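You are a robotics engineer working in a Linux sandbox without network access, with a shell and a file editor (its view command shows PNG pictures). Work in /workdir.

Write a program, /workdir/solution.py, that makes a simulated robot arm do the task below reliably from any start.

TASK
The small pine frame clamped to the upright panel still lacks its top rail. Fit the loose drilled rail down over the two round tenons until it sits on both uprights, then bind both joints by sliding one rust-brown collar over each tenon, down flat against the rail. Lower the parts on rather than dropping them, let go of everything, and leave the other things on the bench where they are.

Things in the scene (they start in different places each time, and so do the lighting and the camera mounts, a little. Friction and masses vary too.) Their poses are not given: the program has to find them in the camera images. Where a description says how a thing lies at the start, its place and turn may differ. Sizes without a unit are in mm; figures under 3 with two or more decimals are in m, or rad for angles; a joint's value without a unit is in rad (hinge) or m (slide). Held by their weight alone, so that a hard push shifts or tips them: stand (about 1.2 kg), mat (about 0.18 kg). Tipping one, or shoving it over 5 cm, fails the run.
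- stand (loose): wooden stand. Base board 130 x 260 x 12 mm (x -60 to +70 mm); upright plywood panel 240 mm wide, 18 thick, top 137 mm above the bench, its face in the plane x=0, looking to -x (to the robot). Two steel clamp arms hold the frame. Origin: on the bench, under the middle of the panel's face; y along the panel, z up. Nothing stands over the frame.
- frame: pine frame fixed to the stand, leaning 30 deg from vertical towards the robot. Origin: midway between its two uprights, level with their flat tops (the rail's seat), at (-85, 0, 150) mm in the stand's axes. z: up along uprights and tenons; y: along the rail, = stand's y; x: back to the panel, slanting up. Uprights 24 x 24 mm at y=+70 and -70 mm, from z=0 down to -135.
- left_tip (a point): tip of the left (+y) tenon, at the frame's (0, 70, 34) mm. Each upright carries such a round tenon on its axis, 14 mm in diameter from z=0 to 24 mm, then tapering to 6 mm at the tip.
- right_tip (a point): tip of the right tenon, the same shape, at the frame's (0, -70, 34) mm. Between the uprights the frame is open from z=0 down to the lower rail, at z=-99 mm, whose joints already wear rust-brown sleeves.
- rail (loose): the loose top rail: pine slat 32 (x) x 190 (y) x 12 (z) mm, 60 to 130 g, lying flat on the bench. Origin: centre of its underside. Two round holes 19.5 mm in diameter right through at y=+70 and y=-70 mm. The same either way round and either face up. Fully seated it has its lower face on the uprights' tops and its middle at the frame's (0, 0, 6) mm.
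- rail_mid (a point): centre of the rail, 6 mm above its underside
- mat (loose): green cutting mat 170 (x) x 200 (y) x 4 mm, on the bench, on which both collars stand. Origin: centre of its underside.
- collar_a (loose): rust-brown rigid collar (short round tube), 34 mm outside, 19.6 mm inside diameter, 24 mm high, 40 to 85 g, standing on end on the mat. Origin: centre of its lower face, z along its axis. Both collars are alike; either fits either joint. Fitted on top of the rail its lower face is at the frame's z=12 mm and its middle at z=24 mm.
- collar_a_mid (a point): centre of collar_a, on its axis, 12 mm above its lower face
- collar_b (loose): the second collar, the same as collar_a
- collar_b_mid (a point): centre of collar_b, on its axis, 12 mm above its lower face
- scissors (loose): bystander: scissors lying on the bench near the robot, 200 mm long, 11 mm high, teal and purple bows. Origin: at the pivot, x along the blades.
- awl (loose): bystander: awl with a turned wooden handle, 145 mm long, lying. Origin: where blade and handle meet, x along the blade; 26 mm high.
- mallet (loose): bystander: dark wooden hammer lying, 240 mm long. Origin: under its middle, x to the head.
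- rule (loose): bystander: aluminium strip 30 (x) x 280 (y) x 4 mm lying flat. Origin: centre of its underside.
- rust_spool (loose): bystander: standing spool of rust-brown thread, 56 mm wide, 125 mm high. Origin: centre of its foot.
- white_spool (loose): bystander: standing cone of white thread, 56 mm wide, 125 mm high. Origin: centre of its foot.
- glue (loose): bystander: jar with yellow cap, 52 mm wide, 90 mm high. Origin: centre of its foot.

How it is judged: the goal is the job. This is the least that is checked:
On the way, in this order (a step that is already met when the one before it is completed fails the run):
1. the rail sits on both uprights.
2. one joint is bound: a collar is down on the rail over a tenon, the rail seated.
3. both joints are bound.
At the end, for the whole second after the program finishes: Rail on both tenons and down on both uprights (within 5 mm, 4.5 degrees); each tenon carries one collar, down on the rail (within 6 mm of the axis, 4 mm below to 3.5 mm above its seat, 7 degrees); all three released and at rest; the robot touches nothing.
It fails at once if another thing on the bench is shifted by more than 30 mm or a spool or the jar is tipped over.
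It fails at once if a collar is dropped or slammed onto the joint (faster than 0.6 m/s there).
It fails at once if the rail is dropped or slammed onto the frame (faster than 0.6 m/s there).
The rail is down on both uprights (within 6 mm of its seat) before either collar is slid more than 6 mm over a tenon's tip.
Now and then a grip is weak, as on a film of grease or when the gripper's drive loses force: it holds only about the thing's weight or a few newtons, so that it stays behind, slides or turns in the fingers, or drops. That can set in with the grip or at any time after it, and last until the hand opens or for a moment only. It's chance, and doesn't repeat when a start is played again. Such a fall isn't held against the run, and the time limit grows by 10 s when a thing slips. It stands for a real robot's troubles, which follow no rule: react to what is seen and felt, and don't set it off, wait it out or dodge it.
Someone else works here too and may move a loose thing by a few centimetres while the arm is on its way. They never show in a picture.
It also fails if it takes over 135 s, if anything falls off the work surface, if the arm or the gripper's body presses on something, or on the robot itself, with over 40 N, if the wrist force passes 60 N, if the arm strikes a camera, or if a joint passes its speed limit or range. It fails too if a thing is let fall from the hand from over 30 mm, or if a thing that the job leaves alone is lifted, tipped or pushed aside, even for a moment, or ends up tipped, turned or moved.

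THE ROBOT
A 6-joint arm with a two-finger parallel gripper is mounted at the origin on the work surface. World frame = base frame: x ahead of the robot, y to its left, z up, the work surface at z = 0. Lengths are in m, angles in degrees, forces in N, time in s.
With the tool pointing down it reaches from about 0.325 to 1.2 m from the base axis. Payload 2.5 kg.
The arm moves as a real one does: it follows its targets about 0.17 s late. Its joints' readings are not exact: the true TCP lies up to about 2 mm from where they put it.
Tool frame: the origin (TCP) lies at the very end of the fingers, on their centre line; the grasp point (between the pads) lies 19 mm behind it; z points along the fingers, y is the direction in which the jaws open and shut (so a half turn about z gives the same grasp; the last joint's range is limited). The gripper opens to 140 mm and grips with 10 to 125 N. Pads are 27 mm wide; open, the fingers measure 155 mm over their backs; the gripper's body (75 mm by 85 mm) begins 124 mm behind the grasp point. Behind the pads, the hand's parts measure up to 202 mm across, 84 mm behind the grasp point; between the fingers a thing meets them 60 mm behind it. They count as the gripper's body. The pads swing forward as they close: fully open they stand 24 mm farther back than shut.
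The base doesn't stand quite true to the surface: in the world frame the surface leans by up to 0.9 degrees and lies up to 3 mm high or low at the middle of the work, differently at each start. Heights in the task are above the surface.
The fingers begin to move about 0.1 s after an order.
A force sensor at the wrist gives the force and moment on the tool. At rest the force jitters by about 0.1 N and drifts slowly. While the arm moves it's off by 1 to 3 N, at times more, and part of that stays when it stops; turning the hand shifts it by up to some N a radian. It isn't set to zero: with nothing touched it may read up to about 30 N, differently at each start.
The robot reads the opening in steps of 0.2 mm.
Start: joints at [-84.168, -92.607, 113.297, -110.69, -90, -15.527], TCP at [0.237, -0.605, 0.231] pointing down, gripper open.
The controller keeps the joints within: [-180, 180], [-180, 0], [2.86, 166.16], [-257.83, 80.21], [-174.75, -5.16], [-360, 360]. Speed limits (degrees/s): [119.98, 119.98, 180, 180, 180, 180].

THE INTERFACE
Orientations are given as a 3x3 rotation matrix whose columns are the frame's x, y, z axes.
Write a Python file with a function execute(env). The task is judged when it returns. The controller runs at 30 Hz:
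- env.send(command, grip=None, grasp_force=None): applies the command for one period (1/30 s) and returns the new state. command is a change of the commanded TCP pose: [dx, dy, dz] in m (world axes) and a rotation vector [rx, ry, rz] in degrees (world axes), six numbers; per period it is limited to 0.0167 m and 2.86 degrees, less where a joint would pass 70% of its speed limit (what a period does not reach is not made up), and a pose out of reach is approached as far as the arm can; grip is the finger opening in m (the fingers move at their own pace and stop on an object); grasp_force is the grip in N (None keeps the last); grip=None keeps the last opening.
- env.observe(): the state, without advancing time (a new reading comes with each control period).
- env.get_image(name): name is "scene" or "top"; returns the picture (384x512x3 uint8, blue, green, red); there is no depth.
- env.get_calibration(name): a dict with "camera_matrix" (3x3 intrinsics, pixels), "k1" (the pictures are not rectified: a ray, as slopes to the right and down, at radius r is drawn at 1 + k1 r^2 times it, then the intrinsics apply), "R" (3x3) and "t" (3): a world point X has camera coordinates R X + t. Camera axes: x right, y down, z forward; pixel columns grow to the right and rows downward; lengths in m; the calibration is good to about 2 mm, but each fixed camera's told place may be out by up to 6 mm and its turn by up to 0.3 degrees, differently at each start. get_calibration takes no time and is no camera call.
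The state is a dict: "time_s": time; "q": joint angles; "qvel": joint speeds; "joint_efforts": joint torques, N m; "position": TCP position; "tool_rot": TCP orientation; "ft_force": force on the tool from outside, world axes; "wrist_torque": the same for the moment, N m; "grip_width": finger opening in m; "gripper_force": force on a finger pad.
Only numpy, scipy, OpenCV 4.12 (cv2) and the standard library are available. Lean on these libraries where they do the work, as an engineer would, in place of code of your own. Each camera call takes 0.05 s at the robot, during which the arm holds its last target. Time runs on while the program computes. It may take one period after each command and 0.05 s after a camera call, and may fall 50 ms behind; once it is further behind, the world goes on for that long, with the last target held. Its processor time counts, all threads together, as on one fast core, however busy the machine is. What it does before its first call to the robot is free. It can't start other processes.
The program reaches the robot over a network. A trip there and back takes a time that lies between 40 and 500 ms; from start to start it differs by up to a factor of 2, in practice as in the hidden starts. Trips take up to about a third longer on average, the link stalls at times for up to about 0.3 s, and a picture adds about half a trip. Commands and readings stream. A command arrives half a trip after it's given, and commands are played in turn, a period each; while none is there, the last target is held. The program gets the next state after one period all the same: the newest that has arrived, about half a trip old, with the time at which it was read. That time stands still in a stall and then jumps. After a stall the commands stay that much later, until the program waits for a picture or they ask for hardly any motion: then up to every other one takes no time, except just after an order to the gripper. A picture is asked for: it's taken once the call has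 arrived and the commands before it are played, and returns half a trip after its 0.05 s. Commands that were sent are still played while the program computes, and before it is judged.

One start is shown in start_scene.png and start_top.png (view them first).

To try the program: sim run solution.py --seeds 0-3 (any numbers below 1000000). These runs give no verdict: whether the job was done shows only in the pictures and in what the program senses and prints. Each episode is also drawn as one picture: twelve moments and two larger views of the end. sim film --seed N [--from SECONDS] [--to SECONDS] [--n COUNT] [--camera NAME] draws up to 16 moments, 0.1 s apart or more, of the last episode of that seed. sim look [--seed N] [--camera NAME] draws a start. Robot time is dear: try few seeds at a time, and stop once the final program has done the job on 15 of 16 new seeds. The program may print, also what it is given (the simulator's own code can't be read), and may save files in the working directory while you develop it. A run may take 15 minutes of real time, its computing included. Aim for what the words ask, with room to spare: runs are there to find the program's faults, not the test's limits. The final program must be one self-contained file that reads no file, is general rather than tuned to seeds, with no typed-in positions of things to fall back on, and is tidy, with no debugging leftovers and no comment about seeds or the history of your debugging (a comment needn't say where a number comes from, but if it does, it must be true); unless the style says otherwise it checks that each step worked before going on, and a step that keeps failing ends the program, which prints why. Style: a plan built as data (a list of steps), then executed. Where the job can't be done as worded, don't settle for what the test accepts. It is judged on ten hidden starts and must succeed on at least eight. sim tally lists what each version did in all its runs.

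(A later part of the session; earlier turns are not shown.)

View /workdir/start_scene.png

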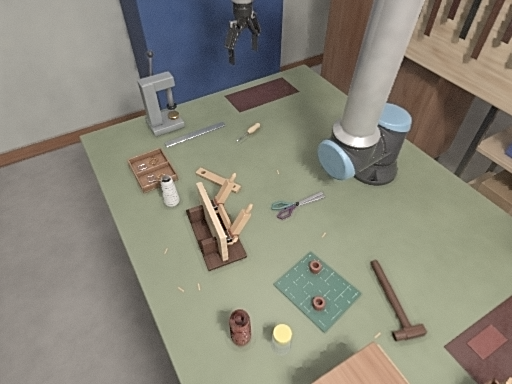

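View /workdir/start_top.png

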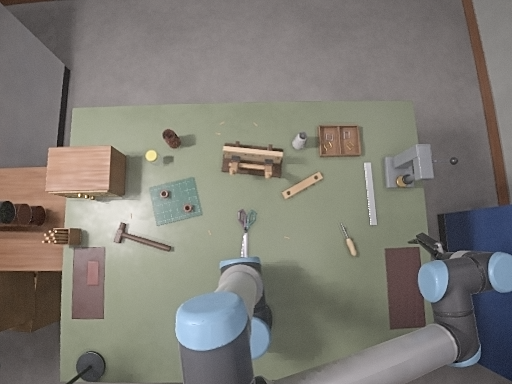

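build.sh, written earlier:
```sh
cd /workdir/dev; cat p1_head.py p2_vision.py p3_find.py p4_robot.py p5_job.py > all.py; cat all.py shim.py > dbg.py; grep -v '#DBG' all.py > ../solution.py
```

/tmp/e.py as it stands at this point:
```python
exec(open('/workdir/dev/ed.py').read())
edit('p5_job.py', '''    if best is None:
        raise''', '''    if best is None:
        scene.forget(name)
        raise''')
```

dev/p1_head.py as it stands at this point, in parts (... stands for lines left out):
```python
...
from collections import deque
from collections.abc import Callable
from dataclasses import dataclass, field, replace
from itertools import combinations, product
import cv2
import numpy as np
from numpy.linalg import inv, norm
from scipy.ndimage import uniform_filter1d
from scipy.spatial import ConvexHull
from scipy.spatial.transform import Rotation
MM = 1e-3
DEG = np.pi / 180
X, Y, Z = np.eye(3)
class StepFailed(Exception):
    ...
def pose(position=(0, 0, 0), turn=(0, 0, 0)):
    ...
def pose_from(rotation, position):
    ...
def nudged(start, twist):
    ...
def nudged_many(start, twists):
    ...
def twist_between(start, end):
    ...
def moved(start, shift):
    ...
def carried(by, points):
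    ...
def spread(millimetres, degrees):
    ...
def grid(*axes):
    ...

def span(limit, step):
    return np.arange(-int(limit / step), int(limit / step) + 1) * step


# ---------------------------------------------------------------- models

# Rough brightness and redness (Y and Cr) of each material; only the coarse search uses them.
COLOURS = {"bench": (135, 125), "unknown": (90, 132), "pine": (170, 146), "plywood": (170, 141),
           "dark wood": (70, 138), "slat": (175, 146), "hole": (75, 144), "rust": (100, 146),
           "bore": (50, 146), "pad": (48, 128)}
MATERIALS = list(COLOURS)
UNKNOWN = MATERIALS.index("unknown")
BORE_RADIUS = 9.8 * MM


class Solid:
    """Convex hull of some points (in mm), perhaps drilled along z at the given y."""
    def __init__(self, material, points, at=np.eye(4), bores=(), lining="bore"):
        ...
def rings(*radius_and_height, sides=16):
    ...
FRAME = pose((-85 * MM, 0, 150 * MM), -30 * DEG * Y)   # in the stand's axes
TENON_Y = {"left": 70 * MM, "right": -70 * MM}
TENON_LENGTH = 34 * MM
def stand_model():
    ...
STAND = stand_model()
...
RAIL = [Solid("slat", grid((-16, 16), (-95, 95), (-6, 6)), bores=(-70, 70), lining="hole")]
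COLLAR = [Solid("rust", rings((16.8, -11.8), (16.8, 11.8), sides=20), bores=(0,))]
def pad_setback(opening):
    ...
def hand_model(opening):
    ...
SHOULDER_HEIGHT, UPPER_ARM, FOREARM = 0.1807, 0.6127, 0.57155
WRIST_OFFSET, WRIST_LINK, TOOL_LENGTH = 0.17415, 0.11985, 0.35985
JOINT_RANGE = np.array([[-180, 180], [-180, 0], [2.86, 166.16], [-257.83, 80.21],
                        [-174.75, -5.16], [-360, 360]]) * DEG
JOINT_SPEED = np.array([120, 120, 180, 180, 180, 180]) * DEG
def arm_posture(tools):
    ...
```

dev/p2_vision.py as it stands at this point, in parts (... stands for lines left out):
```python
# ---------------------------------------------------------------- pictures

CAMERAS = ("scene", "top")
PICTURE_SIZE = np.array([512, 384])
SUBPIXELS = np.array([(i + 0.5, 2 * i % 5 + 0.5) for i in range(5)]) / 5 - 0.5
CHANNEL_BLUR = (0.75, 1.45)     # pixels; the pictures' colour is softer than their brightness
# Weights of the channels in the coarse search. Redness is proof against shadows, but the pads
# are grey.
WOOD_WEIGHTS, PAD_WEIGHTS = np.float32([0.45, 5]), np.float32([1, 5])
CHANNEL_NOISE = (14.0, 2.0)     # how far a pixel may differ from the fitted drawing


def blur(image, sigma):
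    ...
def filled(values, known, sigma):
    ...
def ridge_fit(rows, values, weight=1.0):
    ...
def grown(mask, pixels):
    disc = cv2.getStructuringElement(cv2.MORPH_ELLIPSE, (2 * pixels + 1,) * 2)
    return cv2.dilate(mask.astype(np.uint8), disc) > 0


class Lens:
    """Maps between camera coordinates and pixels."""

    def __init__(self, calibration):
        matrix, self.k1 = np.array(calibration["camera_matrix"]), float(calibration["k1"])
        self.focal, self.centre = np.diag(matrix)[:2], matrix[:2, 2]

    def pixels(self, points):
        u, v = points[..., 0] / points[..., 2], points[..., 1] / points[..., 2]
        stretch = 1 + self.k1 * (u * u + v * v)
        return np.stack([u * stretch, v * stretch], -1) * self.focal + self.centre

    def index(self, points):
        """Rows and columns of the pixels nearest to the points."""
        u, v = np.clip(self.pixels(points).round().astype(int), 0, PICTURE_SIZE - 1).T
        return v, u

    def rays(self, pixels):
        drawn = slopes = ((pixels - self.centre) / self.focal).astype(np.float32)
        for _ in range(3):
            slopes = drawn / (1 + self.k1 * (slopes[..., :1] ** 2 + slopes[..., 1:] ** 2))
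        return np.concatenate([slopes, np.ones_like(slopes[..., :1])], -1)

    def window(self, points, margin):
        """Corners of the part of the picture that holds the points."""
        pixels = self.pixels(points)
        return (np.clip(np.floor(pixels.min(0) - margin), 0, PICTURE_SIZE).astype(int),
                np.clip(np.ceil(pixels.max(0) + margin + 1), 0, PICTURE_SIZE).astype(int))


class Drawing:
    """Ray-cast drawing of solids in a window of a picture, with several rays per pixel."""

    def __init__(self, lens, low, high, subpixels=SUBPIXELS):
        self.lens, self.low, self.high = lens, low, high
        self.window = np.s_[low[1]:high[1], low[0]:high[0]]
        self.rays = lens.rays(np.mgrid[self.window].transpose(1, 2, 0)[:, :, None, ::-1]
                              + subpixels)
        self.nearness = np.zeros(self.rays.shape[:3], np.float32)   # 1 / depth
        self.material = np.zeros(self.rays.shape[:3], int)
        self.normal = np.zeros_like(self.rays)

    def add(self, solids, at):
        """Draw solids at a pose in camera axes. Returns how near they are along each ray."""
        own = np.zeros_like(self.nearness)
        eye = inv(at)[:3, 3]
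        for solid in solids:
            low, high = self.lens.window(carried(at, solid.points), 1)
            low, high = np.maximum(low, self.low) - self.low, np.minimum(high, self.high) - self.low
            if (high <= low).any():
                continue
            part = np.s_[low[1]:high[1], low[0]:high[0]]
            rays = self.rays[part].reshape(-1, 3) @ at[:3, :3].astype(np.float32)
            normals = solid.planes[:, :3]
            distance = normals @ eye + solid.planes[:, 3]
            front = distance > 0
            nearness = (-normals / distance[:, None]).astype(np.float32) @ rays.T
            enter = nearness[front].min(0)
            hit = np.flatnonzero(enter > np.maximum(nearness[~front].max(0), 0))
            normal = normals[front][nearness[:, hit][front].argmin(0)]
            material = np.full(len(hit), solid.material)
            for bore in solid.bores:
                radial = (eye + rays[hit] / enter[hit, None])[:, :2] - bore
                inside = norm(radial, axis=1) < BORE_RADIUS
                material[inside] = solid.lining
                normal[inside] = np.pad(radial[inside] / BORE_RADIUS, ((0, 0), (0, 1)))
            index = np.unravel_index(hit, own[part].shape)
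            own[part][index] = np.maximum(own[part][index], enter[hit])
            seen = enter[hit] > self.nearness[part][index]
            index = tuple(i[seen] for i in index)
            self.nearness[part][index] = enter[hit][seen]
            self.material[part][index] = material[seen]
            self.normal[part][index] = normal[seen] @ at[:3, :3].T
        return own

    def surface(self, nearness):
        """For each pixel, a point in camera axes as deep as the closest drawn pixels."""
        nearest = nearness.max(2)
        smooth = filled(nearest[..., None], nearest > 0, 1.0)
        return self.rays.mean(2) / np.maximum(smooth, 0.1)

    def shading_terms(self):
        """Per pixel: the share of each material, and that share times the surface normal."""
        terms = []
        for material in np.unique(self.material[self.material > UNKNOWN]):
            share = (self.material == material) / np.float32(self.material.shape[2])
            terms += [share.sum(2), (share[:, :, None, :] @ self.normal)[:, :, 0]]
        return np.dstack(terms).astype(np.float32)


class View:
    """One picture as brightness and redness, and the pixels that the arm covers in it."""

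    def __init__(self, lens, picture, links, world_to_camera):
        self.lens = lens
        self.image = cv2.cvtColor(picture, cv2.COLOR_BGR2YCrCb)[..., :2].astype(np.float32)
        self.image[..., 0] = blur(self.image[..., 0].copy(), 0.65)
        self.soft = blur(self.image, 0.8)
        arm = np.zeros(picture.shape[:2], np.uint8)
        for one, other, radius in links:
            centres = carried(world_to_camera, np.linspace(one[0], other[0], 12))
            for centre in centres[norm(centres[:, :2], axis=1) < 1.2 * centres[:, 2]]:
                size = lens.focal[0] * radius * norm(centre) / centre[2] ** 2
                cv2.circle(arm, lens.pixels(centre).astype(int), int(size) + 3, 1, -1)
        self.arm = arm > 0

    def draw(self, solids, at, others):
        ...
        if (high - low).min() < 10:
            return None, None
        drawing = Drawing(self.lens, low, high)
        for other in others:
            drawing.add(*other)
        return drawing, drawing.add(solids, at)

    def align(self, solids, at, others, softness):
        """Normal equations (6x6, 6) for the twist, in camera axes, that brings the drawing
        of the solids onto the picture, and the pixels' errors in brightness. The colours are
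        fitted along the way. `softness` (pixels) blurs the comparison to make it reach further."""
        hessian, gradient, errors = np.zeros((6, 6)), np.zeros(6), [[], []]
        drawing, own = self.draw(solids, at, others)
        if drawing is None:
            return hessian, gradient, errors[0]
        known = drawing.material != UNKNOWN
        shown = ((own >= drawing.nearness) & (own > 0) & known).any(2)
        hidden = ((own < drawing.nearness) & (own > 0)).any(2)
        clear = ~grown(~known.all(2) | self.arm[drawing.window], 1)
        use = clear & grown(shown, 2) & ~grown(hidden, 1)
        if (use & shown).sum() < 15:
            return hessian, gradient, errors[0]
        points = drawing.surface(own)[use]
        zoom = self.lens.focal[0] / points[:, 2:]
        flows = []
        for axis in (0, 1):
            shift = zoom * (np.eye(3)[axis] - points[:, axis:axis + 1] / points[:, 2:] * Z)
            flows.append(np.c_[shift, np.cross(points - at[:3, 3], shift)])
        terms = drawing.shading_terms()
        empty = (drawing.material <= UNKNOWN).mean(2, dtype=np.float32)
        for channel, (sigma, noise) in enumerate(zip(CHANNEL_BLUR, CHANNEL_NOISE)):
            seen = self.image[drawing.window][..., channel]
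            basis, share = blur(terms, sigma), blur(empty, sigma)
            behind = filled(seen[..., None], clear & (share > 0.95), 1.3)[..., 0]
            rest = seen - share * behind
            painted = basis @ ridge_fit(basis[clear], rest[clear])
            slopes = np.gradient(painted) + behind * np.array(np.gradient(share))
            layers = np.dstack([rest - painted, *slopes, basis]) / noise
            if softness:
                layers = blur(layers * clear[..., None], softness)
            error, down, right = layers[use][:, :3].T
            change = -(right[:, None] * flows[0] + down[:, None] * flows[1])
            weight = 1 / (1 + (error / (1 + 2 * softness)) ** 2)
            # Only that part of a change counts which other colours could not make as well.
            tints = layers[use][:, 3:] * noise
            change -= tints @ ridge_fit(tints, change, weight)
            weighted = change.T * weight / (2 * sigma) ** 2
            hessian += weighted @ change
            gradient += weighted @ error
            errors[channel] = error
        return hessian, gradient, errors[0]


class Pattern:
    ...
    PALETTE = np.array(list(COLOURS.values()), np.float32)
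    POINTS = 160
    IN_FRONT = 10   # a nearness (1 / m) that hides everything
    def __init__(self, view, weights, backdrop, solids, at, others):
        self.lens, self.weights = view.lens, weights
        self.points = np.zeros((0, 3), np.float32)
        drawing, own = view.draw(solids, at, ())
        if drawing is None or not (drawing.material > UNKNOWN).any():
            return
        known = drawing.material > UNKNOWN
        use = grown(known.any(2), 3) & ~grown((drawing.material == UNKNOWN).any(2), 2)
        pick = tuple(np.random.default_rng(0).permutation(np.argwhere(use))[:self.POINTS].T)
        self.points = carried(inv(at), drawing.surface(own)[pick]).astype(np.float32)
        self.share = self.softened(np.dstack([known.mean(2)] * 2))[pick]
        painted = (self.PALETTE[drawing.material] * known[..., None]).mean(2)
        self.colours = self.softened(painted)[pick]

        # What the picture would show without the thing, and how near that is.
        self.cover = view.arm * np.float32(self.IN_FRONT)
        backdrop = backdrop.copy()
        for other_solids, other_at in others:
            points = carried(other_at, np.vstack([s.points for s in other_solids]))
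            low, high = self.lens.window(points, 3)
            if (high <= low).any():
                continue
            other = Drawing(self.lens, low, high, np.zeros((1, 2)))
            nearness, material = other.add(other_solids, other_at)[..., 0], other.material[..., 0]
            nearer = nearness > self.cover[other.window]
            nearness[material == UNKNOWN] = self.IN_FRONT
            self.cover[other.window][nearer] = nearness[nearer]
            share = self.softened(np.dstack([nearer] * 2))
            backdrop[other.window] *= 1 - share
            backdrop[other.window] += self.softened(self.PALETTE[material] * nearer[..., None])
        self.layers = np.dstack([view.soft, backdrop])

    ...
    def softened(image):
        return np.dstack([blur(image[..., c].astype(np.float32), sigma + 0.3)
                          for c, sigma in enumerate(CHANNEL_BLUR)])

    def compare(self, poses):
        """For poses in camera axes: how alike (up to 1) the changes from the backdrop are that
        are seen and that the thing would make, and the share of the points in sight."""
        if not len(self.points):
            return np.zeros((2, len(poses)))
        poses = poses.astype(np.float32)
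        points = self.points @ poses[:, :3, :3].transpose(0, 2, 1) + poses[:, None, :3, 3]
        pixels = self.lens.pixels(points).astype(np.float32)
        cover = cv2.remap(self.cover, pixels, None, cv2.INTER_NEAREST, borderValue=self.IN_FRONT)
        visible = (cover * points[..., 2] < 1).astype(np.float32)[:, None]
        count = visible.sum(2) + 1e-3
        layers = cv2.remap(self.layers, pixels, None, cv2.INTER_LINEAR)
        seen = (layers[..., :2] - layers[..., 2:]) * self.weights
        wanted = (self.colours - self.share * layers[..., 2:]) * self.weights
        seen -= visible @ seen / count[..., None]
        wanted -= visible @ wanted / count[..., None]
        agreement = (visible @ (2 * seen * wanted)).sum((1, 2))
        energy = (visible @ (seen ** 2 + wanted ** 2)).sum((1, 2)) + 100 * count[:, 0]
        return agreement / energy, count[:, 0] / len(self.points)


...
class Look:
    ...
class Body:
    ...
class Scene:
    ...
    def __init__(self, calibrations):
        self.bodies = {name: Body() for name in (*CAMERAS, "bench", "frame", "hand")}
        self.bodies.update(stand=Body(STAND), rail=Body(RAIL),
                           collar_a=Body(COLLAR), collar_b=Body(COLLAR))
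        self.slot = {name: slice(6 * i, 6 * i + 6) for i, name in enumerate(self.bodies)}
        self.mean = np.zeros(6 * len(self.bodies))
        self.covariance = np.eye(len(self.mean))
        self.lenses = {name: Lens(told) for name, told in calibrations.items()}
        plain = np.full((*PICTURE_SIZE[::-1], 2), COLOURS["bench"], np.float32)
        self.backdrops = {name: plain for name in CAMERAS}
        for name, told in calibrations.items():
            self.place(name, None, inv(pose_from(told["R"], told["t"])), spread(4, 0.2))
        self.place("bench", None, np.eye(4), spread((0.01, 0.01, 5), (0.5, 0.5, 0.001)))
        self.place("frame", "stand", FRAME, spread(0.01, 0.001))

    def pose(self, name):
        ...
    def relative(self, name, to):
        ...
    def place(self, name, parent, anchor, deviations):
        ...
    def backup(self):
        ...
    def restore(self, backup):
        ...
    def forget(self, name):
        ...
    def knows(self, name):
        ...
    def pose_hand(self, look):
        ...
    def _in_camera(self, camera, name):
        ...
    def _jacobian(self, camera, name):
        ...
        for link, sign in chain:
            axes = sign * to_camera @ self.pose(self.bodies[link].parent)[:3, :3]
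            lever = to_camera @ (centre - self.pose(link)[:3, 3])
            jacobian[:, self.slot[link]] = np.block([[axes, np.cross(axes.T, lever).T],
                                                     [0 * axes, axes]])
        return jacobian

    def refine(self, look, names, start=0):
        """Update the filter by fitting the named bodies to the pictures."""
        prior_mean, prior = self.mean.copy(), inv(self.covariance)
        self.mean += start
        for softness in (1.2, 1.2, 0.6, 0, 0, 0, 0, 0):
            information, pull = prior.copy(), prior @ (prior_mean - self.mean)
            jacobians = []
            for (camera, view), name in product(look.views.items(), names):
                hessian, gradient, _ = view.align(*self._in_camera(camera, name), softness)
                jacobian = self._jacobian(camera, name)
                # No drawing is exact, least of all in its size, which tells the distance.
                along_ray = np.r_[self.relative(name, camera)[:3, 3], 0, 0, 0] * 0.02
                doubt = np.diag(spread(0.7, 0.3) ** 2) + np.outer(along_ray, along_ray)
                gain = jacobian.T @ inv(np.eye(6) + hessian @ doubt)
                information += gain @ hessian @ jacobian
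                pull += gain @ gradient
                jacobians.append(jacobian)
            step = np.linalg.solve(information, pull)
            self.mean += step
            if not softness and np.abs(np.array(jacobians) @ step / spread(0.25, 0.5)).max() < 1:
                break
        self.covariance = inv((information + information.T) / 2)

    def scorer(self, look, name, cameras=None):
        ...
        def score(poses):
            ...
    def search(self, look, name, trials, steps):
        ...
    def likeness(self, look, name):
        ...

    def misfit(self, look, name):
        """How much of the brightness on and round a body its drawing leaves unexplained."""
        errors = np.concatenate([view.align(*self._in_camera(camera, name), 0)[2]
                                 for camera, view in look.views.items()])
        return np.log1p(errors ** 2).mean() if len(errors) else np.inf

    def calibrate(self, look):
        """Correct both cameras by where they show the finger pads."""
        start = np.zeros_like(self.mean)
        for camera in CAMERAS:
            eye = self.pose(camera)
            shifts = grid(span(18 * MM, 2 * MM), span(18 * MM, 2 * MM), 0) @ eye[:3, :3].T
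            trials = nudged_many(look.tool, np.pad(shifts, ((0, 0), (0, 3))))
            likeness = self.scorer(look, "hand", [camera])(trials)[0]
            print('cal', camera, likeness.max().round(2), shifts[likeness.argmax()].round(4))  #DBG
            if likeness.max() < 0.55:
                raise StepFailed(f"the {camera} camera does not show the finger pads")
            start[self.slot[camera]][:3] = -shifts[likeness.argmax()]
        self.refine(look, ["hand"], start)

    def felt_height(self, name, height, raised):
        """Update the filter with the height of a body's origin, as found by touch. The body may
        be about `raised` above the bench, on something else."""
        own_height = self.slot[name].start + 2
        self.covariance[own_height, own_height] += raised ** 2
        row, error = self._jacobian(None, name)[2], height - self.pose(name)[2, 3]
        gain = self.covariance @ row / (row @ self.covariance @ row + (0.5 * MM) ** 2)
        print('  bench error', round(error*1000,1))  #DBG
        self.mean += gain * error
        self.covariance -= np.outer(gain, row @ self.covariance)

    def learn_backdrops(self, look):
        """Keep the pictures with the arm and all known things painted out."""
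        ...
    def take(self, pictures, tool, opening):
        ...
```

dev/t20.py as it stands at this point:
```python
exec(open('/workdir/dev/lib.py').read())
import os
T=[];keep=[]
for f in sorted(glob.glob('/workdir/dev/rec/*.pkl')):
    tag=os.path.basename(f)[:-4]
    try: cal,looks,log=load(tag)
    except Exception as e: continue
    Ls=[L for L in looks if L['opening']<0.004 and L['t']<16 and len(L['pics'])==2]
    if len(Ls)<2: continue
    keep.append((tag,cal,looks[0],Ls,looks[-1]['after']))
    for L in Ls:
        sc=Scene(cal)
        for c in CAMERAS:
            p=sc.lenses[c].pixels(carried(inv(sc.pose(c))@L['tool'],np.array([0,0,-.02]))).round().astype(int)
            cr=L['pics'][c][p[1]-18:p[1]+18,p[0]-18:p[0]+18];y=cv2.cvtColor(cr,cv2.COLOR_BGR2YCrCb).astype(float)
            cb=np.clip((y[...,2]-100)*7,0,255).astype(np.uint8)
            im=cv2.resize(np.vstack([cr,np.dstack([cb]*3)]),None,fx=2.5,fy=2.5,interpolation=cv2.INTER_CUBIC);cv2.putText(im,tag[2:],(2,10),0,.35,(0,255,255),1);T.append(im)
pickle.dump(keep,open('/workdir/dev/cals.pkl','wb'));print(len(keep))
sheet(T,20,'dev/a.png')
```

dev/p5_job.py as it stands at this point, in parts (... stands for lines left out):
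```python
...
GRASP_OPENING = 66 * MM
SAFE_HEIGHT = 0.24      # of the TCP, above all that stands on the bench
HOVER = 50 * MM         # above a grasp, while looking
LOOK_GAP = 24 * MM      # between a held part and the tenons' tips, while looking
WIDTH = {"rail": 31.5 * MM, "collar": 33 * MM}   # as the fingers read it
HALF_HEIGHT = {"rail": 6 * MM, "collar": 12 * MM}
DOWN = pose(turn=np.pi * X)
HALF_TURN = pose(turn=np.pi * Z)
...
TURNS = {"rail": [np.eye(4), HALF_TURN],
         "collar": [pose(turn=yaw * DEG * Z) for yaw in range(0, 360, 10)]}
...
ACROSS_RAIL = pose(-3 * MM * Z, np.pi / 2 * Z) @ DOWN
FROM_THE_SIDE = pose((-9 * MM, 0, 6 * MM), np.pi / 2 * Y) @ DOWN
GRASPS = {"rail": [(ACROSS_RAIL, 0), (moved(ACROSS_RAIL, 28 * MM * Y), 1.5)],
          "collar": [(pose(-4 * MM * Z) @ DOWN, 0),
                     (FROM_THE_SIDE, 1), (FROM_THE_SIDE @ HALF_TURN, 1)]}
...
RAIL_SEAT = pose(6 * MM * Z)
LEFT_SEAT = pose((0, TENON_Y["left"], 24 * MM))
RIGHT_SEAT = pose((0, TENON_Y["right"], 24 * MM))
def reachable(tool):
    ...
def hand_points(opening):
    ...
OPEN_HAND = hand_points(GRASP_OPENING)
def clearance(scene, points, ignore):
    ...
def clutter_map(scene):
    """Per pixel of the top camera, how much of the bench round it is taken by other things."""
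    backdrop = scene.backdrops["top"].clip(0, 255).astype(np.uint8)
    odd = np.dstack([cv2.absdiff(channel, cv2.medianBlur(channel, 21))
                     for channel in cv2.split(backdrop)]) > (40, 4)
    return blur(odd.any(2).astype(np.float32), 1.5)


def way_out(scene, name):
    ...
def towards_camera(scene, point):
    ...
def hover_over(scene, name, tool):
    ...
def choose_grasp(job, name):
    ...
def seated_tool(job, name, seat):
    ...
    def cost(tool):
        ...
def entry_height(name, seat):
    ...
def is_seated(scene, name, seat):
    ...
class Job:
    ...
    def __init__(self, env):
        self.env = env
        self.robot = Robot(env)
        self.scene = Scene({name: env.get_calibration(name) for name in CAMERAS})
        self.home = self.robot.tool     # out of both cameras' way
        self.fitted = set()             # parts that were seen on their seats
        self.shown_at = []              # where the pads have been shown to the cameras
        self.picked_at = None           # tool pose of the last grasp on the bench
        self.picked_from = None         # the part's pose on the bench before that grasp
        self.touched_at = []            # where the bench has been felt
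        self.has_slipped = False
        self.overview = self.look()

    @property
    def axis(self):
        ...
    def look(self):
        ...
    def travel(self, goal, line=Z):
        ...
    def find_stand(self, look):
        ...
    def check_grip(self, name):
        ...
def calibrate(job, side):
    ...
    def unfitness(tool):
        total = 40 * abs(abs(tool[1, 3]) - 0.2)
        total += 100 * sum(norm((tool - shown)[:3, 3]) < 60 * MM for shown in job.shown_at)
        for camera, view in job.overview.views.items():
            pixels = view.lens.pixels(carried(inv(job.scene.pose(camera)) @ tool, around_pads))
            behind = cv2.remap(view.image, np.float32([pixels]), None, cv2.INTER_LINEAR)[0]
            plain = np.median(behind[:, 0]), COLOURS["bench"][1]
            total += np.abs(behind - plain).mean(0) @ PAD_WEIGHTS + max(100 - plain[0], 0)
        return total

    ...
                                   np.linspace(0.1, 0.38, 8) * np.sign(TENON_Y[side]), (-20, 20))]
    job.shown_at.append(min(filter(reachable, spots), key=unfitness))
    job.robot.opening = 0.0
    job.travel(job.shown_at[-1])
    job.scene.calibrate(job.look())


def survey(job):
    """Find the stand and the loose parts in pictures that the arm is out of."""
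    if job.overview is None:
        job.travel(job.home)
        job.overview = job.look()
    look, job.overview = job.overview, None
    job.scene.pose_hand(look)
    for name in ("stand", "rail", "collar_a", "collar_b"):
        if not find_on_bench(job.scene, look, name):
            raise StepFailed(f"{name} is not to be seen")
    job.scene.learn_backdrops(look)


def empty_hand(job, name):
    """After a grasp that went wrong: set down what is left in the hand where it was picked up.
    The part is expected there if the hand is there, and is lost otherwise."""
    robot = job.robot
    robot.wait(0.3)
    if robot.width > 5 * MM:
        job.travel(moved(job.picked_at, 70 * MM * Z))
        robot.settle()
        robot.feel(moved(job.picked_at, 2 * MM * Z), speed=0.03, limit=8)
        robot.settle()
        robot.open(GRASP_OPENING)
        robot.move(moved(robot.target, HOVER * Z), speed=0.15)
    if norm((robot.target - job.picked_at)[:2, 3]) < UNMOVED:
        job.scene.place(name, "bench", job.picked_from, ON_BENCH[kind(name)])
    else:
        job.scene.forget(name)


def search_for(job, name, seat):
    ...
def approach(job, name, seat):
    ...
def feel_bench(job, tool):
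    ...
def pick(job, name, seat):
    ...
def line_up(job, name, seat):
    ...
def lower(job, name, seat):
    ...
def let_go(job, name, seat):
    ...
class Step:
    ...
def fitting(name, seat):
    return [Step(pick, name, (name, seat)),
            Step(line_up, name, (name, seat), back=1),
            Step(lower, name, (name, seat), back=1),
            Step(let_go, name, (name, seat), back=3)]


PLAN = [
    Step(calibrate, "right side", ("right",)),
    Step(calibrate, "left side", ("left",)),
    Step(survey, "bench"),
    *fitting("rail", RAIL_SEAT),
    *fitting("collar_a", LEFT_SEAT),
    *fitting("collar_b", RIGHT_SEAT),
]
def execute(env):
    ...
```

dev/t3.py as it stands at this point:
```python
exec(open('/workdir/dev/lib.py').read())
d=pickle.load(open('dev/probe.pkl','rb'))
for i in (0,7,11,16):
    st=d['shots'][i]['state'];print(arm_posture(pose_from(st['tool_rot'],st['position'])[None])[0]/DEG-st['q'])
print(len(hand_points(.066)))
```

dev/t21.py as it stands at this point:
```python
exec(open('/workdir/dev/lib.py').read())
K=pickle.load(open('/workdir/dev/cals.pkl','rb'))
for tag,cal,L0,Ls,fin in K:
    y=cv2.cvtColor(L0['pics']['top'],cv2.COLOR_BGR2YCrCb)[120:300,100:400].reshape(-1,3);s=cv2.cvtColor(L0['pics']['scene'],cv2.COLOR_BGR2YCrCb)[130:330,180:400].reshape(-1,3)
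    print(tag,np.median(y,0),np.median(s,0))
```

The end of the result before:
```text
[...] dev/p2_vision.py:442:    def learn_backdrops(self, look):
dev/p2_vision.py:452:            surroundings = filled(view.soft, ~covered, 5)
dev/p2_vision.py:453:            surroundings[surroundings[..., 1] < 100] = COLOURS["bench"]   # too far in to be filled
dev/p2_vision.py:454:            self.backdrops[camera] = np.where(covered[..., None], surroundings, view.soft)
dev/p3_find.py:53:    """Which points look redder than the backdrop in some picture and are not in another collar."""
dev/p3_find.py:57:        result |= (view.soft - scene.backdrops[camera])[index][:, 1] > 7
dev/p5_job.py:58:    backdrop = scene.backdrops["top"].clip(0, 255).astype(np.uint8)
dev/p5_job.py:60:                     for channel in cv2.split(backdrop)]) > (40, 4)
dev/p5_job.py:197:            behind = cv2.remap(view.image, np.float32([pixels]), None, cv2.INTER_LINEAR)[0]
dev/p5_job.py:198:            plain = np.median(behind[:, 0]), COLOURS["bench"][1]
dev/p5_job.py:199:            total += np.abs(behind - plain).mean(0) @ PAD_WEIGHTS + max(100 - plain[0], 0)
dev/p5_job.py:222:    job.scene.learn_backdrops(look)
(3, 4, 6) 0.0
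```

```bash
cd /workdir && cat > /tmp/e.py <<'EOF'
exec(open('/workdir/dev/ed.py').read())
cut('p1_head.py', '# Rough brightness and redness', 'MATERIALS = list', '''# Rough brightness, redness and blueness (Y, Cr, Cb) of each material, for the coarse search.
COLOURS = {"bench": (135, 125, 117), "unknown": (90, 132, 124), "pad": (48, 128, 128),
           "pine": (170, 146, 107), "plywood": (170, 141, 107), "dark wood": (70, 138, 120),
           "slat": (175, 146, 107), "hole": (75, 144, 114),
           "rust": (100, 146, 116), "bore": (50, 146, 118)}
''')
cut('p2_vision.py', 'CHANNEL_BLUR = ', '\n\ndef blur', '''CHANNEL_BLUR = (0.75, 1.45, 1.45)   # pixels; the pictures' colour is softer than their brightness
CHANNEL_NOISE = (14.0, 2.0, 2.0)    # how far a pixel may differ from the fitted drawing
# Weights of the channels in the coarse search. Redness is proof against shadows. The grey pads
# need blueness as well, since glare can make them as bright as the bench.
WOOD_WEIGHTS, PAD_WEIGHTS = np.float32([0.45, 5]), np.float32([0.6, 5, 7])
''')
edit('p2_vision.py',
 'One picture as brightness and redness, and', 'One picture as Y, Cr and Cb, and',
 'cv2.COLOR_BGR2YCrCb)[..., :2].astype', 'cv2.COLOR_BGR2YCrCb).astype',
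 'def align(self, solids, at, others, softness):', 'def align(self, solids, at, others, softness, channels=2):',
 'np.zeros(6), [[], []]', 'np.zeros(6), [[]] * channels',
 'for channel, (sigma, noise) in enumerate(zip(CHANNEL_BLUR, CHANNEL_NOISE)):', 'for channel, sigma, noise in zip(range(channels), CHANNEL_BLUR, CHANNEL_NOISE):',
 '''        self.share = self.softened(np.dstack([known.mean(2)] * 2))[pick]
        painted = (self.PALETTE[drawing.material]''', '''        channels = len(weights)
        palette = self.PALETTE[:, :channels]
        self.share = self.softened(np.dstack([known.mean(2)] * channels))[pick]
        painted = (palette[drawing.material]''',
 'backdrop = backdrop.copy()', 'backdrop = backdrop[..., :channels].copy()',
 'np.dstack([nearer] * 2)', 'np.dstack([nearer] * channels)',
 'self.softened(self.PALETTE[material] *', 'self.softened(palette[material] *',
 'np.dstack([view.soft, backdrop])', 'np.dstack([view.soft[..., :channels], backdrop])',
 'for c, sigma in enumerate(CHANNEL_BLUR)])', 'for c, sigma in enumerate(CHANNEL_BLUR[:image.shape[2]])])',
 '''        layers = cv2.remap(self.layers, pixels, None, cv2.INTER_LINEAR)
        seen = (layers[..., :2] - layers[..., 2:]) * self.weights
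        wanted = (self.colours - self.share * layers[..., 2:]) * self.weights
''', '''        picture, backdrop = np.dsplit(cv2.remap(self.layers, pixels, None, cv2.INTER_LINEAR), 2)
        seen = (picture - backdrop) * self.weights
        wanted = (self.colours - self.share * backdrop) * self.weights
''',
 '(*PICTURE_SIZE[::-1], 2)', '(*PICTURE_SIZE[::-1], 3)',
 'def refine(self, look, names, start=0):', 'def refine(self, look, names, start=0, channels=2):',
 'view.align(*self._in_camera(camera, name), softness)', 'view.align(*self._in_camera(camera, name), softness,\n                                                  channels)',
 'self.refine(look, ["hand"], start)', 'self.refine(look, ["hand"], start, len(PAD_WEIGHTS))')
edit('p5_job.py', 'backdrop = scene.backdrops["top"].clip', 'backdrop = scene.backdrops["top"][..., :2].clip',
 'plain = np.median(behind[:, 0]), COLOURS["bench"][1]', 'plain = np.median(behind[:, 0]), *COLOURS["bench"][1:]')
EOF
python3 /tmp/e.py && sh dev/build.sh && cat > dev/t22.py <<'EOF'
import sys,io,contextlib
exec(open('/workdir/dev/lib.py').read())
if len(sys.argv)>1 and sys.argv[1]=='old': exec(open('/workdir/dev/all_v18.py').read())
elif len(sys.argv)>1: PAD_WEIGHTS=np.float32(eval(sys.argv[1]))
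K=pickle.load(open('/workdir/dev/cals.pkl','rb'))
for tag,cal,L0,Ls,fin in K:
    if tag[0]=='L':continue
    sc=Scene(cal);out=tag
    ov=sc.take(L0['pics'],L0['tool'],L0['opening'])
    for L in Ls:
        l=sc.take(L['pics'],L['tool'],L['opening']);b=io.StringIO()
        px={c:sc.lenses[c].pixels(sc.relative('hand',c)[:3,3]) for c in CAMERAS};m0,P0=sc.mean.copy(),sc.covariance.copy()
        with contextlib.redirect_stdout(b):
            try: sc.calibrate(l)
            except StepFailed as e: print('FAIL')
        d=sc.mean-m0
        w=b.getvalue().replace('[',' ').replace(']',' ').split('\n')
        out+=' | '+' '.join('%s/%2.0f'%(x.split()[2].ljust(4),norm(np.float32(x.split()[3:6]))*1000) if x.startswith('cal') else x for x in w)+' m%.1f'%np.sqrt(d@inv(P0)@d)
    sc.pose_hand(ov)
    with contextlib.redirect_stdout(io.StringIO()):
        ok=[find_on_bench(sc,ov,n) for n in ("stand", "rail", "collar_a", "collar_b")]
    ref=Scene(cal);ref.mean=fin[0]
    p=sc.relative('rail','bench')[:3,3]*(1,1,0);mid=np.array([.6,0,0])
    print(out,all(ok),'bench mid %.1f rail %.1f err %.1f'%(carried(sc.pose('bench'),mid)[2]*1000,carried(sc.pose('bench'),p)[2]*1000,(carried(sc.pose('bench'),p)-carried(ref.pose('bench'),p))[2]*1000), 'mb %.1f'%norm(sc.mean[sc.slot['bench']]/spread((0.01, 0.01, 5), (0.5, 0.5, 0.001))))
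EOF
(python3 dev/t22.py old > /tmp/o1 & python3 dev/t22.py > /tmp/o2 & python3 dev/t22.py "[0.35,5,7]" > /tmp/o3; wait); cat /tmp/o1; echo; cat /tmp/o2; echo; cat /tmp/o3
```

```text
0.4276 | 0.7 / 2 0.86/ 8  m1.4 | 0.83/ 0 0.86/ 2  m0.5 True bench mid -4.9 rail -5.3 err -2.9 mb 1.2
0.4321 | 0.86/ 3 0.81/ 6  m1.0 | 0.83/ 2 0.85/ 3  m1.2 True bench mid -2.3 rail -2.5 err -4.7 mb 0.6
0.4444 | 0.62/26 0.78/ 8  m3.4 | 0.67/15 0.78/ 2  m3.2 True bench mid -26.4 rail -25.5 err -3.3 mb 5.0
0.4479 | 0.82/ 6 0.86/11  m2.2 | 0.85/ 2 0.83/ 2  m0.8 True bench mid -4.7 rail -4.2 err -3.1 mb 1.1
0.4484 | 0.86/ 2 0.85/12  m2.0 | 0.85/ 5 0.86/ 0  m1.8 True bench mid -3.9 rail -6.3 err -3.1 mb 1.4
0.4550 | 0.85/ 4 0.84/ 3  m0.7 | 0.84/ 4 0.86/ 3  m1.4 True bench mid -4.0 rail -2.9 err -1.5 mb 0.7
0.4568 | 0.83/ 4 0.85/ 2  m0.9 | 0.86/ 2 0.82/ 3  m0.9 True bench mid -2.5 rail -2.1 err -4.8 mb 0.9
0.4571 | 0.84/ 4 0.86/ 9  m1.4 | 0.85/ 2 0.83/ 2  m1.7 True bench mid -3.6 rail -6.2 err -0.9 mb 1.1
0.4607 | 0.83/ 3 0.82/ 2  m0.7 | 0.84/ 5 0.84/ 0  m1.0 True bench mid -1.8 rail -3.5 err -1.7 mb 1.8
0.4709 | 0.71/10 0.68/ 2  m1.0 | 0.3 /18 FAIL  m0.0 | 0.79/ 2 0.76/ 6  m1.1 True bench mid 2.3 rail 0.9 err 2.9 mb 0.6
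0.4738 | 0.86/ 7 0.86/ 7  m1.6 | 0.8 / 2 0.83/ 2  m1.0 True bench mid -5.4 rail -6.2 err -3.4 mb 1.2
0.4739 | 0.82/ 7 0.86/ 6  m1.8 | 0.84/ 2 0.85/ 2  m1.2 True bench mid -2.6 rail -3.8 err -0.1 mb 0.8
0.4743 | 0.73/ 5 0.85/ 4  m0.6 | 0.85/ 2 0.82/ 0  m0.6 True bench mid -2.2 rail -3.4 err 0.4 mb 1.9
0.4765 | 0.84/ 2 0.81/ 7  m1.2 | 0.83/ 2 0.87/ 2  m1.1 True bench mid -4.6 rail -2.7 err -3.6 mb 0.9
0.4774 | 0.86/ 6 0.86/10  m2.1 | 0.85/ 3 0.8 / 2  m1.4 True bench mid -1.1 rail 0.4 err -2.3 mb 0.9
0.4789 | 0.63/ 2 0.86/ 2  m0.6 | 0.79/ 2 0.84/ 3  m0.8 True bench mid -0.9 rail -3.2 err 0.1 mb 1.3
0.4832 | 0.73/ 5 0.86/ 0  m0.8 | 0.8 / 2 0.86/ 3  m1.2 True bench mid -3.1 rail -2.7 err -1.8 mb 1.3
0.4833 | 0.82/ 4 0.82/ 6  m1.1 | 0.8 / 3 0.85/ 0  m0.6 True bench mid -2.9 rail -0.9 err -1.2 mb 0.7
0.4878 | 0.82/ 4 0.84/ 2  m0.7 | 0.8 / 2 0.84/ 2  m0.9 True bench mid -2.1 rail 0.3 err -2.4 mb 0.9

0.4276 | 0.69/ 2 0.8 / 8  m1.5 | 0.76/ 2 0.78/ 2  m0.5 True bench mid -4.8 rail -5.0 err -2.7 mb 1.2
0.4321 | 0.82/ 3 0.81/ 6  m1.0 | 0.7 / 3 0.8 / 3  m1.2 True bench mid -2.3 rail -2.5 err -4.6 mb 0.6
0.4444 | 0.57/12 0.82/ 8  m1.6 | 0.63/ 0 0.78/ 2  m1.0 True bench mid -2.4 rail -1.2 err 21.0 mb 0.6
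0.4479 | 0.69/ 5 0.83/11  m2.2 | 0.79/ 2 0.83/ 0  m0.8 True bench mid -4.7 rail -4.2 err -3.1 mb 1.1
0.4484 | 0.82/ 2 0.82/12  m2.0 | 0.84/ 5 0.84/ 0  m1.7 True bench mid -3.8 rail -6.4 err -3.3 mb 1.4
0.4550 | 0.79/ 4 0.83/ 3  m0.7 | 0.69/ 3 0.85/ 3  m1.4 True bench mid -4.0 rail -2.9 err -1.5 mb 0.7
0.4568 | 0.82/ 6 0.78/ 4  m0.9 | 0.79/ 2 0.75/ 0  m0.8 True bench mid -2.4 rail -2.1 err -4.7 mb 0.9
0.4571 | 0.84/ 4 0.81/ 9  m1.4 | 0.84/ 5 0.79/ 0  m1.7 True bench mid -3.7 rail -6.3 err -1.0 mb 1.1
0.4607 | 0.83/ 6 0.83/ 2  m0.6 | 0.54/ 2 FAIL  m0.0 True bench mid -2.2 rail -3.6 err -1.9 mb 1.8
0.4709 | 0.62/24 0.78/ 0  m1.0 | 0.34/22 FAIL  m0.0 | 0.79/ 2 0.77/ 5  m1.0 True bench mid 2.2 rail 0.8 err 2.8 mb 0.6
0.4738 | 0.8 / 7 0.84/ 7  m1.6 | 0.78/ 2 0.84/ 2  m1.0 True bench mid -5.2 rail -6.0 err -3.2 mb 1.2
0.4739 | 0.79/ 7 0.83/ 6  m1.8 | 0.83/ 2 0.83/ 2  m1.1 True bench mid -2.6 rail -4.0 err -0.2 mb 0.8
0.4743 | 0.55/21 0.85/ 4  m0.6 | 0.85/ 2 0.81/ 0  m0.5 True bench mid -2.4 rail -3.6 err 0.2 mb 1.9
0.4765 | 0.84/ 2 0.74/ 8  m1.2 | 0.77/ 2 0.85/ 2  m1.0 True bench mid -4.5 rail -2.6 err -3.5 mb 0.9
0.4774 | 0.81/ 6 0.83/10  m2.1 | 0.82/ 3 0.57/ 4  m1.4 True bench mid -0.9 rail 0.6 err -2.1 mb 1.0
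0.4789 | 0.69/ 2 0.84/ 2  m0.6 | 0.75/ 2 0.82/ 2  m0.9 True bench mid -0.6 rail -2.9 err 0.4 mb 1.3
0.4832 | 0.33/17 FAIL  m0.0 | 0.72/ 0 0.82/ 0  m0.3 True bench mid -4.4 rail -4.5 err -3.6 mb 1.3
0.4833 | 0.82/ 4 0.81/ 6  m1.1 | 0.8 / 3 0.81/ 0  m0.6 True bench mid -2.7 rail -0.8 err -1.1 mb 0.7
0.4878 | 0.75/ 4 0.82/ 2  m0.6 | 0.76/ 2 0.84/ 2  m0.6 True bench mid -2.2 rail 0.1 err -2.6 mb 0.9

0.4276 | 0.68/ 5 0.76/ 8  m1.4 | 0.72/ 2 0.73/ 2  m0.5 True bench mid -4.7 rail -4.9 err -2.6 mb 1.2
0.4321 | 0.78/ 3 0.79/ 8  m1.0 | 0.62/ 5 0.77/ 4  m1.2 True bench mid -2.3 rail -2.5 err -4.6 mb 0.6
0.4444 | 0.58/12 0.82/ 8  m1.6 | 0.7 / 2 0.77/ 2  m1.0 True bench mid -2.2 rail -1.1 err 21.1 mb 0.6
0.4479 | 0.64/ 5 0.8 /11  m2.2 | 0.76/ 4 0.82/ 0  m0.7 True bench mid -4.7 rail -4.3 err -3.2 mb 1.1
0.4484 | 0.79/ 5 0.78/12  m2.0 | 0.82/ 5 0.82/ 0  m1.7 True bench mid -3.8 rail -6.4 err -3.2 mb 1.4
0.4550 | 0.74/ 4 0.82/ 2  m0.7 | 0.59/ 3 0.83/ 3  m1.4 True bench mid -4.0 rail -2.9 err -1.4 mb 0.8
0.4568 | 0.8 / 4 0.74/ 4  m0.9 | 0.74/ 0 0.7 / 0  m0.8 True bench mid -2.4 rail -2.1 err -4.7 mb 0.9
0.4571 | 0.83/ 2 0.77/ 6  m1.4 | 0.82/ 2 0.75/ 2  m1.7 True bench mid -3.7 rail -6.4 err -1.1 mb 1.1
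0.4607 | 0.81/ 6 0.82/ 2  m0.6 | 0.39/ 2 FAIL  m0.0 True bench mid -2.2 rail -3.6 err -1.9 mb 1.8
0.4709 | 0.61/23 0.8 / 0  m1.1 | 0.56/ 2 0.79/ 5  m1.4 | 0.78/ 0 0.77/ 4  m0.8 True bench mid 1.4 rail 0.0 err 2.0 mb 0.6
0.4738 | 0.77/ 7 0.83/ 7  m1.6 | 0.76/ 2 0.83/ 2  m1.0 True bench mid -5.2 rail -6.0 err -3.2 mb 1.2
0.4739 | 0.77/ 7 0.8 / 6  m1.8 | 0.8 / 2 0.81/ 4  m1.1 True bench mid -2.6 rail -3.8 err -0.1 mb 0.8
0.4743 | 0.53/21 FAIL  m0.0 | 0.84/ 0 0.78/ 2  m0.4 True bench mid -1.7 rail -3.0 err 0.8 mb 1.9
0.4765 | 0.83/ 0 0.7 /10  m1.2 | 0.73/ 3 0.84/ 2  m1.0 True bench mid -4.4 rail -2.6 err -3.5 mb 0.9
0.4774 | 0.78/ 6 0.81/11  m2.1 | 0.79/ 3 0.45/ 4 FAIL  m0.0 True bench mid -0.6 rail 0.6 err -2.1 mb 1.0
0.4789 | 0.7 / 2 0.81/ 5  m0.6 | 0.72/ 2 0.79/ 2  m0.9 True bench mid -0.6 rail -2.9 err 0.4 mb 1.3
0.4832 | 0.39/25 FAIL  m0.0 | 0.67/ 0 0.78/ 0  m0.3 True bench mid -4.4 rail -4.5 err -3.6 mb 1.3
0.4833 | 0.81/ 4 0.79/ 6  m1.1 | 0.78/ 3 0.78/ 0  m0.6 True bench mid -2.7 rail -0.8 err -1.1 mb 0.7
0.4878 | 0.71/ 4 0.79/ 2  m0.6 | 0.73/ 2 0.82/ 2  m0.6 True bench mid -2.2 rail 0.1 err -2.6 mb 0.9
```

```bash
cd /workdir && cat > /tmp/e.py <<'EOF'
exec(open('/workdir/dev/ed.py').read())
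cut('p2_vision.py', '    def calibrate(self, look):', '    def felt_height', '''    def calibrate(self, look):
        """Correct both cameras by where they show the finger pads, small corrections being the
        likelier ones. If the result is not convincing, the scene stays as it was."""
        before, start = self.backup(), np.zeros_like(self.mean)
        prior_mean, prior = self.mean.copy(), inv(self.covariance)
        for camera in CAMERAS:
            eye = self.pose(camera)
            shifts = grid(span(16 * MM, 2 * MM), span(16 * MM, 2 * MM), 0) @ eye[:3, :3].T
            trials = nudged_many(look.tool, np.pad(shifts, ((0, 0), (0, 3))))
            likeness = self.scorer(look, "hand", [camera])(trials)[0]
            best = np.argmax(likeness - (norm(shifts, axis=1) / (40 * MM)) ** 2)
            print('cal', camera, likeness[best].round(2), shifts[best].round(4))  #DBG
            if likeness[best] < 0.5:
                raise StepFailed(f"the {camera} camera does not show the finger pads")
            start[self.slot[camera]][:3] = -shifts[best]
        self.refine(look, ["hand"], start, len(PAD_WEIGHTS))
        change = self.mean - prior_mean
        if change @ prior @ change > 3 ** 2:
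            self.restore(before)
            raise StepFailed("the finger pads seem too far from where they should be")

''')
edit('p2_vision.py', 'np.float32([0.6, 5, 7])', 'np.float32([0.7, 5, 7])')
edit('p5_job.py',
 '''        self.scene = Scene({name: env.get_calibration(name) for name in CAMERAS})
''', '',
 '''        self.overview = self.look()

''', '''        self.start_afresh()

    def start_afresh(self):
        """Begin with the cameras as told and with pictures that the arm is out of."""
        self.scene = Scene({name: self.env.get_calibration(name) for name in CAMERAS})
        self.overview = self.look()

''',
 '''        total += 100 * sum(norm((tool - shown)[:3, 3]) < 60 * MM for shown in job.shown_at)
''', '''        for shown in job.shown_at:  # neither the same background again nor the same glare
            shift, turn = norm(twist_between(shown, tool).reshape(2, 3), axis=1)
            total += 100 * (shift < 60 * MM) + 30 * (shift < 0.19 and turn < 10 * DEG)
''',
 'Step(survey, "bench"),', 'Step(survey, "bench", back=2),')
cut('p5_job.py', 'def survey(job):', 'def empty_hand', '''def survey(job):
    """Find the stand and the loose parts. A bench that seems to be far from the level of the
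    robot's base means that the cameras have been corrected wrongly."""
    scene, look = job.scene, job.overview
    scene.pose_hand(look)
    try:
        for name in ("stand", "rail", "collar_a", "collar_b"):
            if not find_on_bench(scene, look, name):
                raise StepFailed(f"{name} is not to be seen")
        level = scene.pose("stand")[2, 3]
        if abs(level) > 9 * MM:
            raise StepFailed(f"the bench seems to lie at {level / MM:.0f} mm")
    except StepFailed:
        job.travel(job.home)
        job.start_afresh()
        raise
    scene.learn_backdrops(look)


''')
EOF
python3 /tmp/e.py && sh dev/build.sh && sed -i "s/mid=np.array(\[.6,0,0\])/mid=sc.relative('stand','bench')[:3,3] if ok[0] else np.zeros(3)/" dev/t22.py && (python3 dev/t22.py > /tmp/o1 & python3 dev/t22.py "[0.5,5,7]" > /tmp/o2 ; wait); cat /tmp/o1; echo; cat /tmp/o2
```

```text
0.4276 | 0.7 / 2 0.8 / 6  m1.5 | 0.77/ 2 0.8 / 2  m0.5 True bench mid -5.7 rail -5.0 err -2.7 mb 1.2
0.4321 | 0.83/ 3 0.81/ 4  m1.0 | 0.73/ 3 0.81/ 2  m1.2 True bench mid -2.4 rail -2.4 err -4.5 mb 0.5
0.4444 | 0.57/ 8 0.82/ 6  m1.6 | 0.61/ 0 0.79/ 2  m1.0 True bench mid -2.5 rail -1.4 err 20.8 mb 0.6
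0.4479 | 0.71/ 5 0.82/ 9  m2.2 | 0.81/ 2 0.84/ 0  m0.7 True bench mid -5.5 rail -4.2 err -3.1 mb 1.1
0.4484 | 0.83/ 2 0.82/10  m2.0 | 0.85/ 5 0.85/ 0  m1.7 True bench mid -3.3 rail -6.2 err -3.1 mb 1.4
0.4550 | 0.8 / 4 0.84/ 2  m0.7 | 0.72/ 3 0.86/ 3  m1.4 True bench mid -4.0 rail -2.9 err -1.4 mb 0.8
0.4568 | 0.81/ 2 0.8 / 2  m0.9 | 0.8 / 2 0.76/ 0  m0.9 True bench mid -3.3 rail -2.2 err -4.8 mb 0.9
0.4571 | 0.84/ 2 0.82/ 6  m1.4 | 0.84/ 2 0.81/ 0  m1.7 True bench mid -3.8 rail -6.1 err -0.8 mb 1.1
0.4607 | 0.83/ 3 0.83/ 2  m0.6 | 0.6 / 2 0.83/ 0  m0.9 True bench mid -1.4 rail -3.3 err -1.5 mb 1.7
0.4709 | 0.56/ 6 0.78/ 0  m1.0 | 0.2 / 0 FAIL  m0.0 | 0.79/ 2 0.77/ 5  m1.0 True bench mid 2.3 rail 0.8 err 2.8 mb 0.6
0.4738 | 0.81/ 7 0.84/ 5  m1.6 | 0.79/ 2 0.84/ 2  m1.0 True bench mid -5.7 rail -6.2 err -3.4 mb 1.2
0.4739 | 0.8 / 7 0.83/ 5  m1.8 | 0.83/ 2 0.84/ 2  m1.2 True bench mid -2.6 rail -4.0 err -0.3 mb 0.9
0.4743 | 0.48/ 0 FAIL  m0.0 | 0.86/ 0 0.81/ 2  m0.4 True bench mid -1.0 rail -3.0 err 0.8 mb 1.9
0.4765 | 0.84/ 2 0.75/ 6  m1.2 | 0.78/ 2 0.86/ 2  m1.0 True bench mid -4.7 rail -2.5 err -3.5 mb 1.0
0.4774 | 0.82/ 6 0.84/ 9  m2.1 | 0.82/ 0 0.61/ 2  m1.3 True bench mid -2.0 rail 0.2 err -2.5 mb 0.9
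0.4789 | 0.69/ 2 0.85/ 2  m0.6 | 0.76/ 2 0.83/ 2  m0.9 True bench mid 0.2 rail -2.9 err 0.4 mb 1.3
0.4832 | 0.29/ 5 FAIL  m0.0 | 0.73/ 0 0.83/ 0  m0.3 True bench mid -5.2 rail -4.5 err -3.6 mb 1.3
0.4833 | 0.82/ 4 0.81/ 4  m1.1 | 0.8 / 0 0.82/ 0  m0.6 True bench mid -2.8 rail -0.8 err -1.1 mb 0.7
0.4878 | 0.77/ 4 0.83/ 2  m0.6 | 0.77/ 2 0.84/ 2  m0.6 True bench mid -2.1 rail 0.3 err -2.4 mb 0.9

0.4276 | 0.69/ 2 0.77/ 6  m1.5 | 0.74/ 2 0.76/ 2  m0.5 True bench mid -5.7 rail -5.0 err -2.7 mb 1.2
0.4321 | 0.8 / 3 0.79/ 4  m1.0 | 0.67/ 3 0.79/ 2  m1.2 True bench mid -2.4 rail -2.4 err -4.5 mb 0.5
0.4444 | 0.55/ 6 0.81/ 6  m1.5 | 0.66/ 0 0.78/ 2  m0.9 True bench mid -2.6 rail -1.3 err 20.9 mb 0.6
0.4479 | 0.67/ 5 0.8 / 9  m2.2 | 0.78/ 2 0.83/ 0  m0.7 True bench mid -5.5 rail -4.2 err -3.1 mb 1.1
0.4484 | 0.81/ 2 0.79/10  m2.0 | 0.83/ 5 0.83/ 0  m1.7 True bench mid -3.3 rail -6.2 err -3.1 mb 1.4
0.4550 | 0.77/ 4 0.83/ 2  m0.7 | 0.66/ 3 0.84/ 2  m1.4 True bench mid -4.0 rail -2.8 err -1.4 mb 0.7
0.4568 | 0.81/ 4 0.76/ 2  m0.9 | 0.77/ 0 0.73/ 0  m0.9 True bench mid -3.3 rail -2.2 err -4.8 mb 0.9
0.4571 | 0.83/ 2 0.8 / 6  m1.4 | 0.83/ 2 0.78/ 0  m1.7 True bench mid -3.8 rail -6.1 err -0.8 mb 1.1
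0.4607 | 0.82/ 3 0.82/ 2  m0.6 | 0.49/ 2 FAIL  m0.0 True bench mid -1.6 rail -3.4 err -1.7 mb 1.8
0.4709 | 0.54/ 8 0.79/ 0  m1.0 | 0.39/ 2 FAIL  m0.0 | 0.78/ 2 0.76/ 5  m1.0 True bench mid 2.3 rail 0.7 err 2.7 mb 0.6
0.4738 | 0.79/ 7 0.83/ 5  m1.6 | 0.78/ 2 0.84/ 2  m1.0 True bench mid -5.7 rail -6.2 err -3.4 mb 1.2
0.4739 | 0.78/ 7 0.81/ 5  m1.8 | 0.82/ 2 0.82/ 2  m1.2 True bench mid -2.6 rail -4.0 err -0.3 mb 0.9
0.4743 | 0.43/ 2 FAIL  m0.0 | 0.85/ 0 0.8 / 2  m0.4 True bench mid -1.0 rail -3.0 err 0.8 mb 1.9
0.4765 | 0.83/ 0 0.72/ 6  m1.2 | 0.75/ 2 0.85/ 2  m1.0 True bench mid -4.7 rail -2.6 err -3.5 mb 0.9
0.4774 | 0.8 / 6 0.82/ 9  m2.1 | 0.8 / 0 0.52/ 2  m1.3 True bench mid -2.0 rail 0.2 err -2.5 mb 0.9
0.4789 | 0.7 / 2 0.83/ 2  m0.6 | 0.74/ 2 0.81/ 0  m0.9 True bench mid 0.2 rail -2.9 err 0.4 mb 1.3
0.4832 | 0.17/ 5 FAIL  m0.0 | 0.7 / 0 0.81/ 0  m0.3 True bench mid -5.2 rail -4.5 err -3.6 mb 1.3
0.4833 | 0.81/ 2 0.8 / 4  m1.2 | 0.79/ 0 0.8 / 0  m0.6 True bench mid -2.9 rail -0.7 err -1.0 mb 0.7
0.4878 | 0.73/ 4 0.81/ 2  m0.6 | 0.74/ 2 0.83/ 2  m0.6 True bench mid -2.2 rail 0.1 err -2.6 mb 0.9
```

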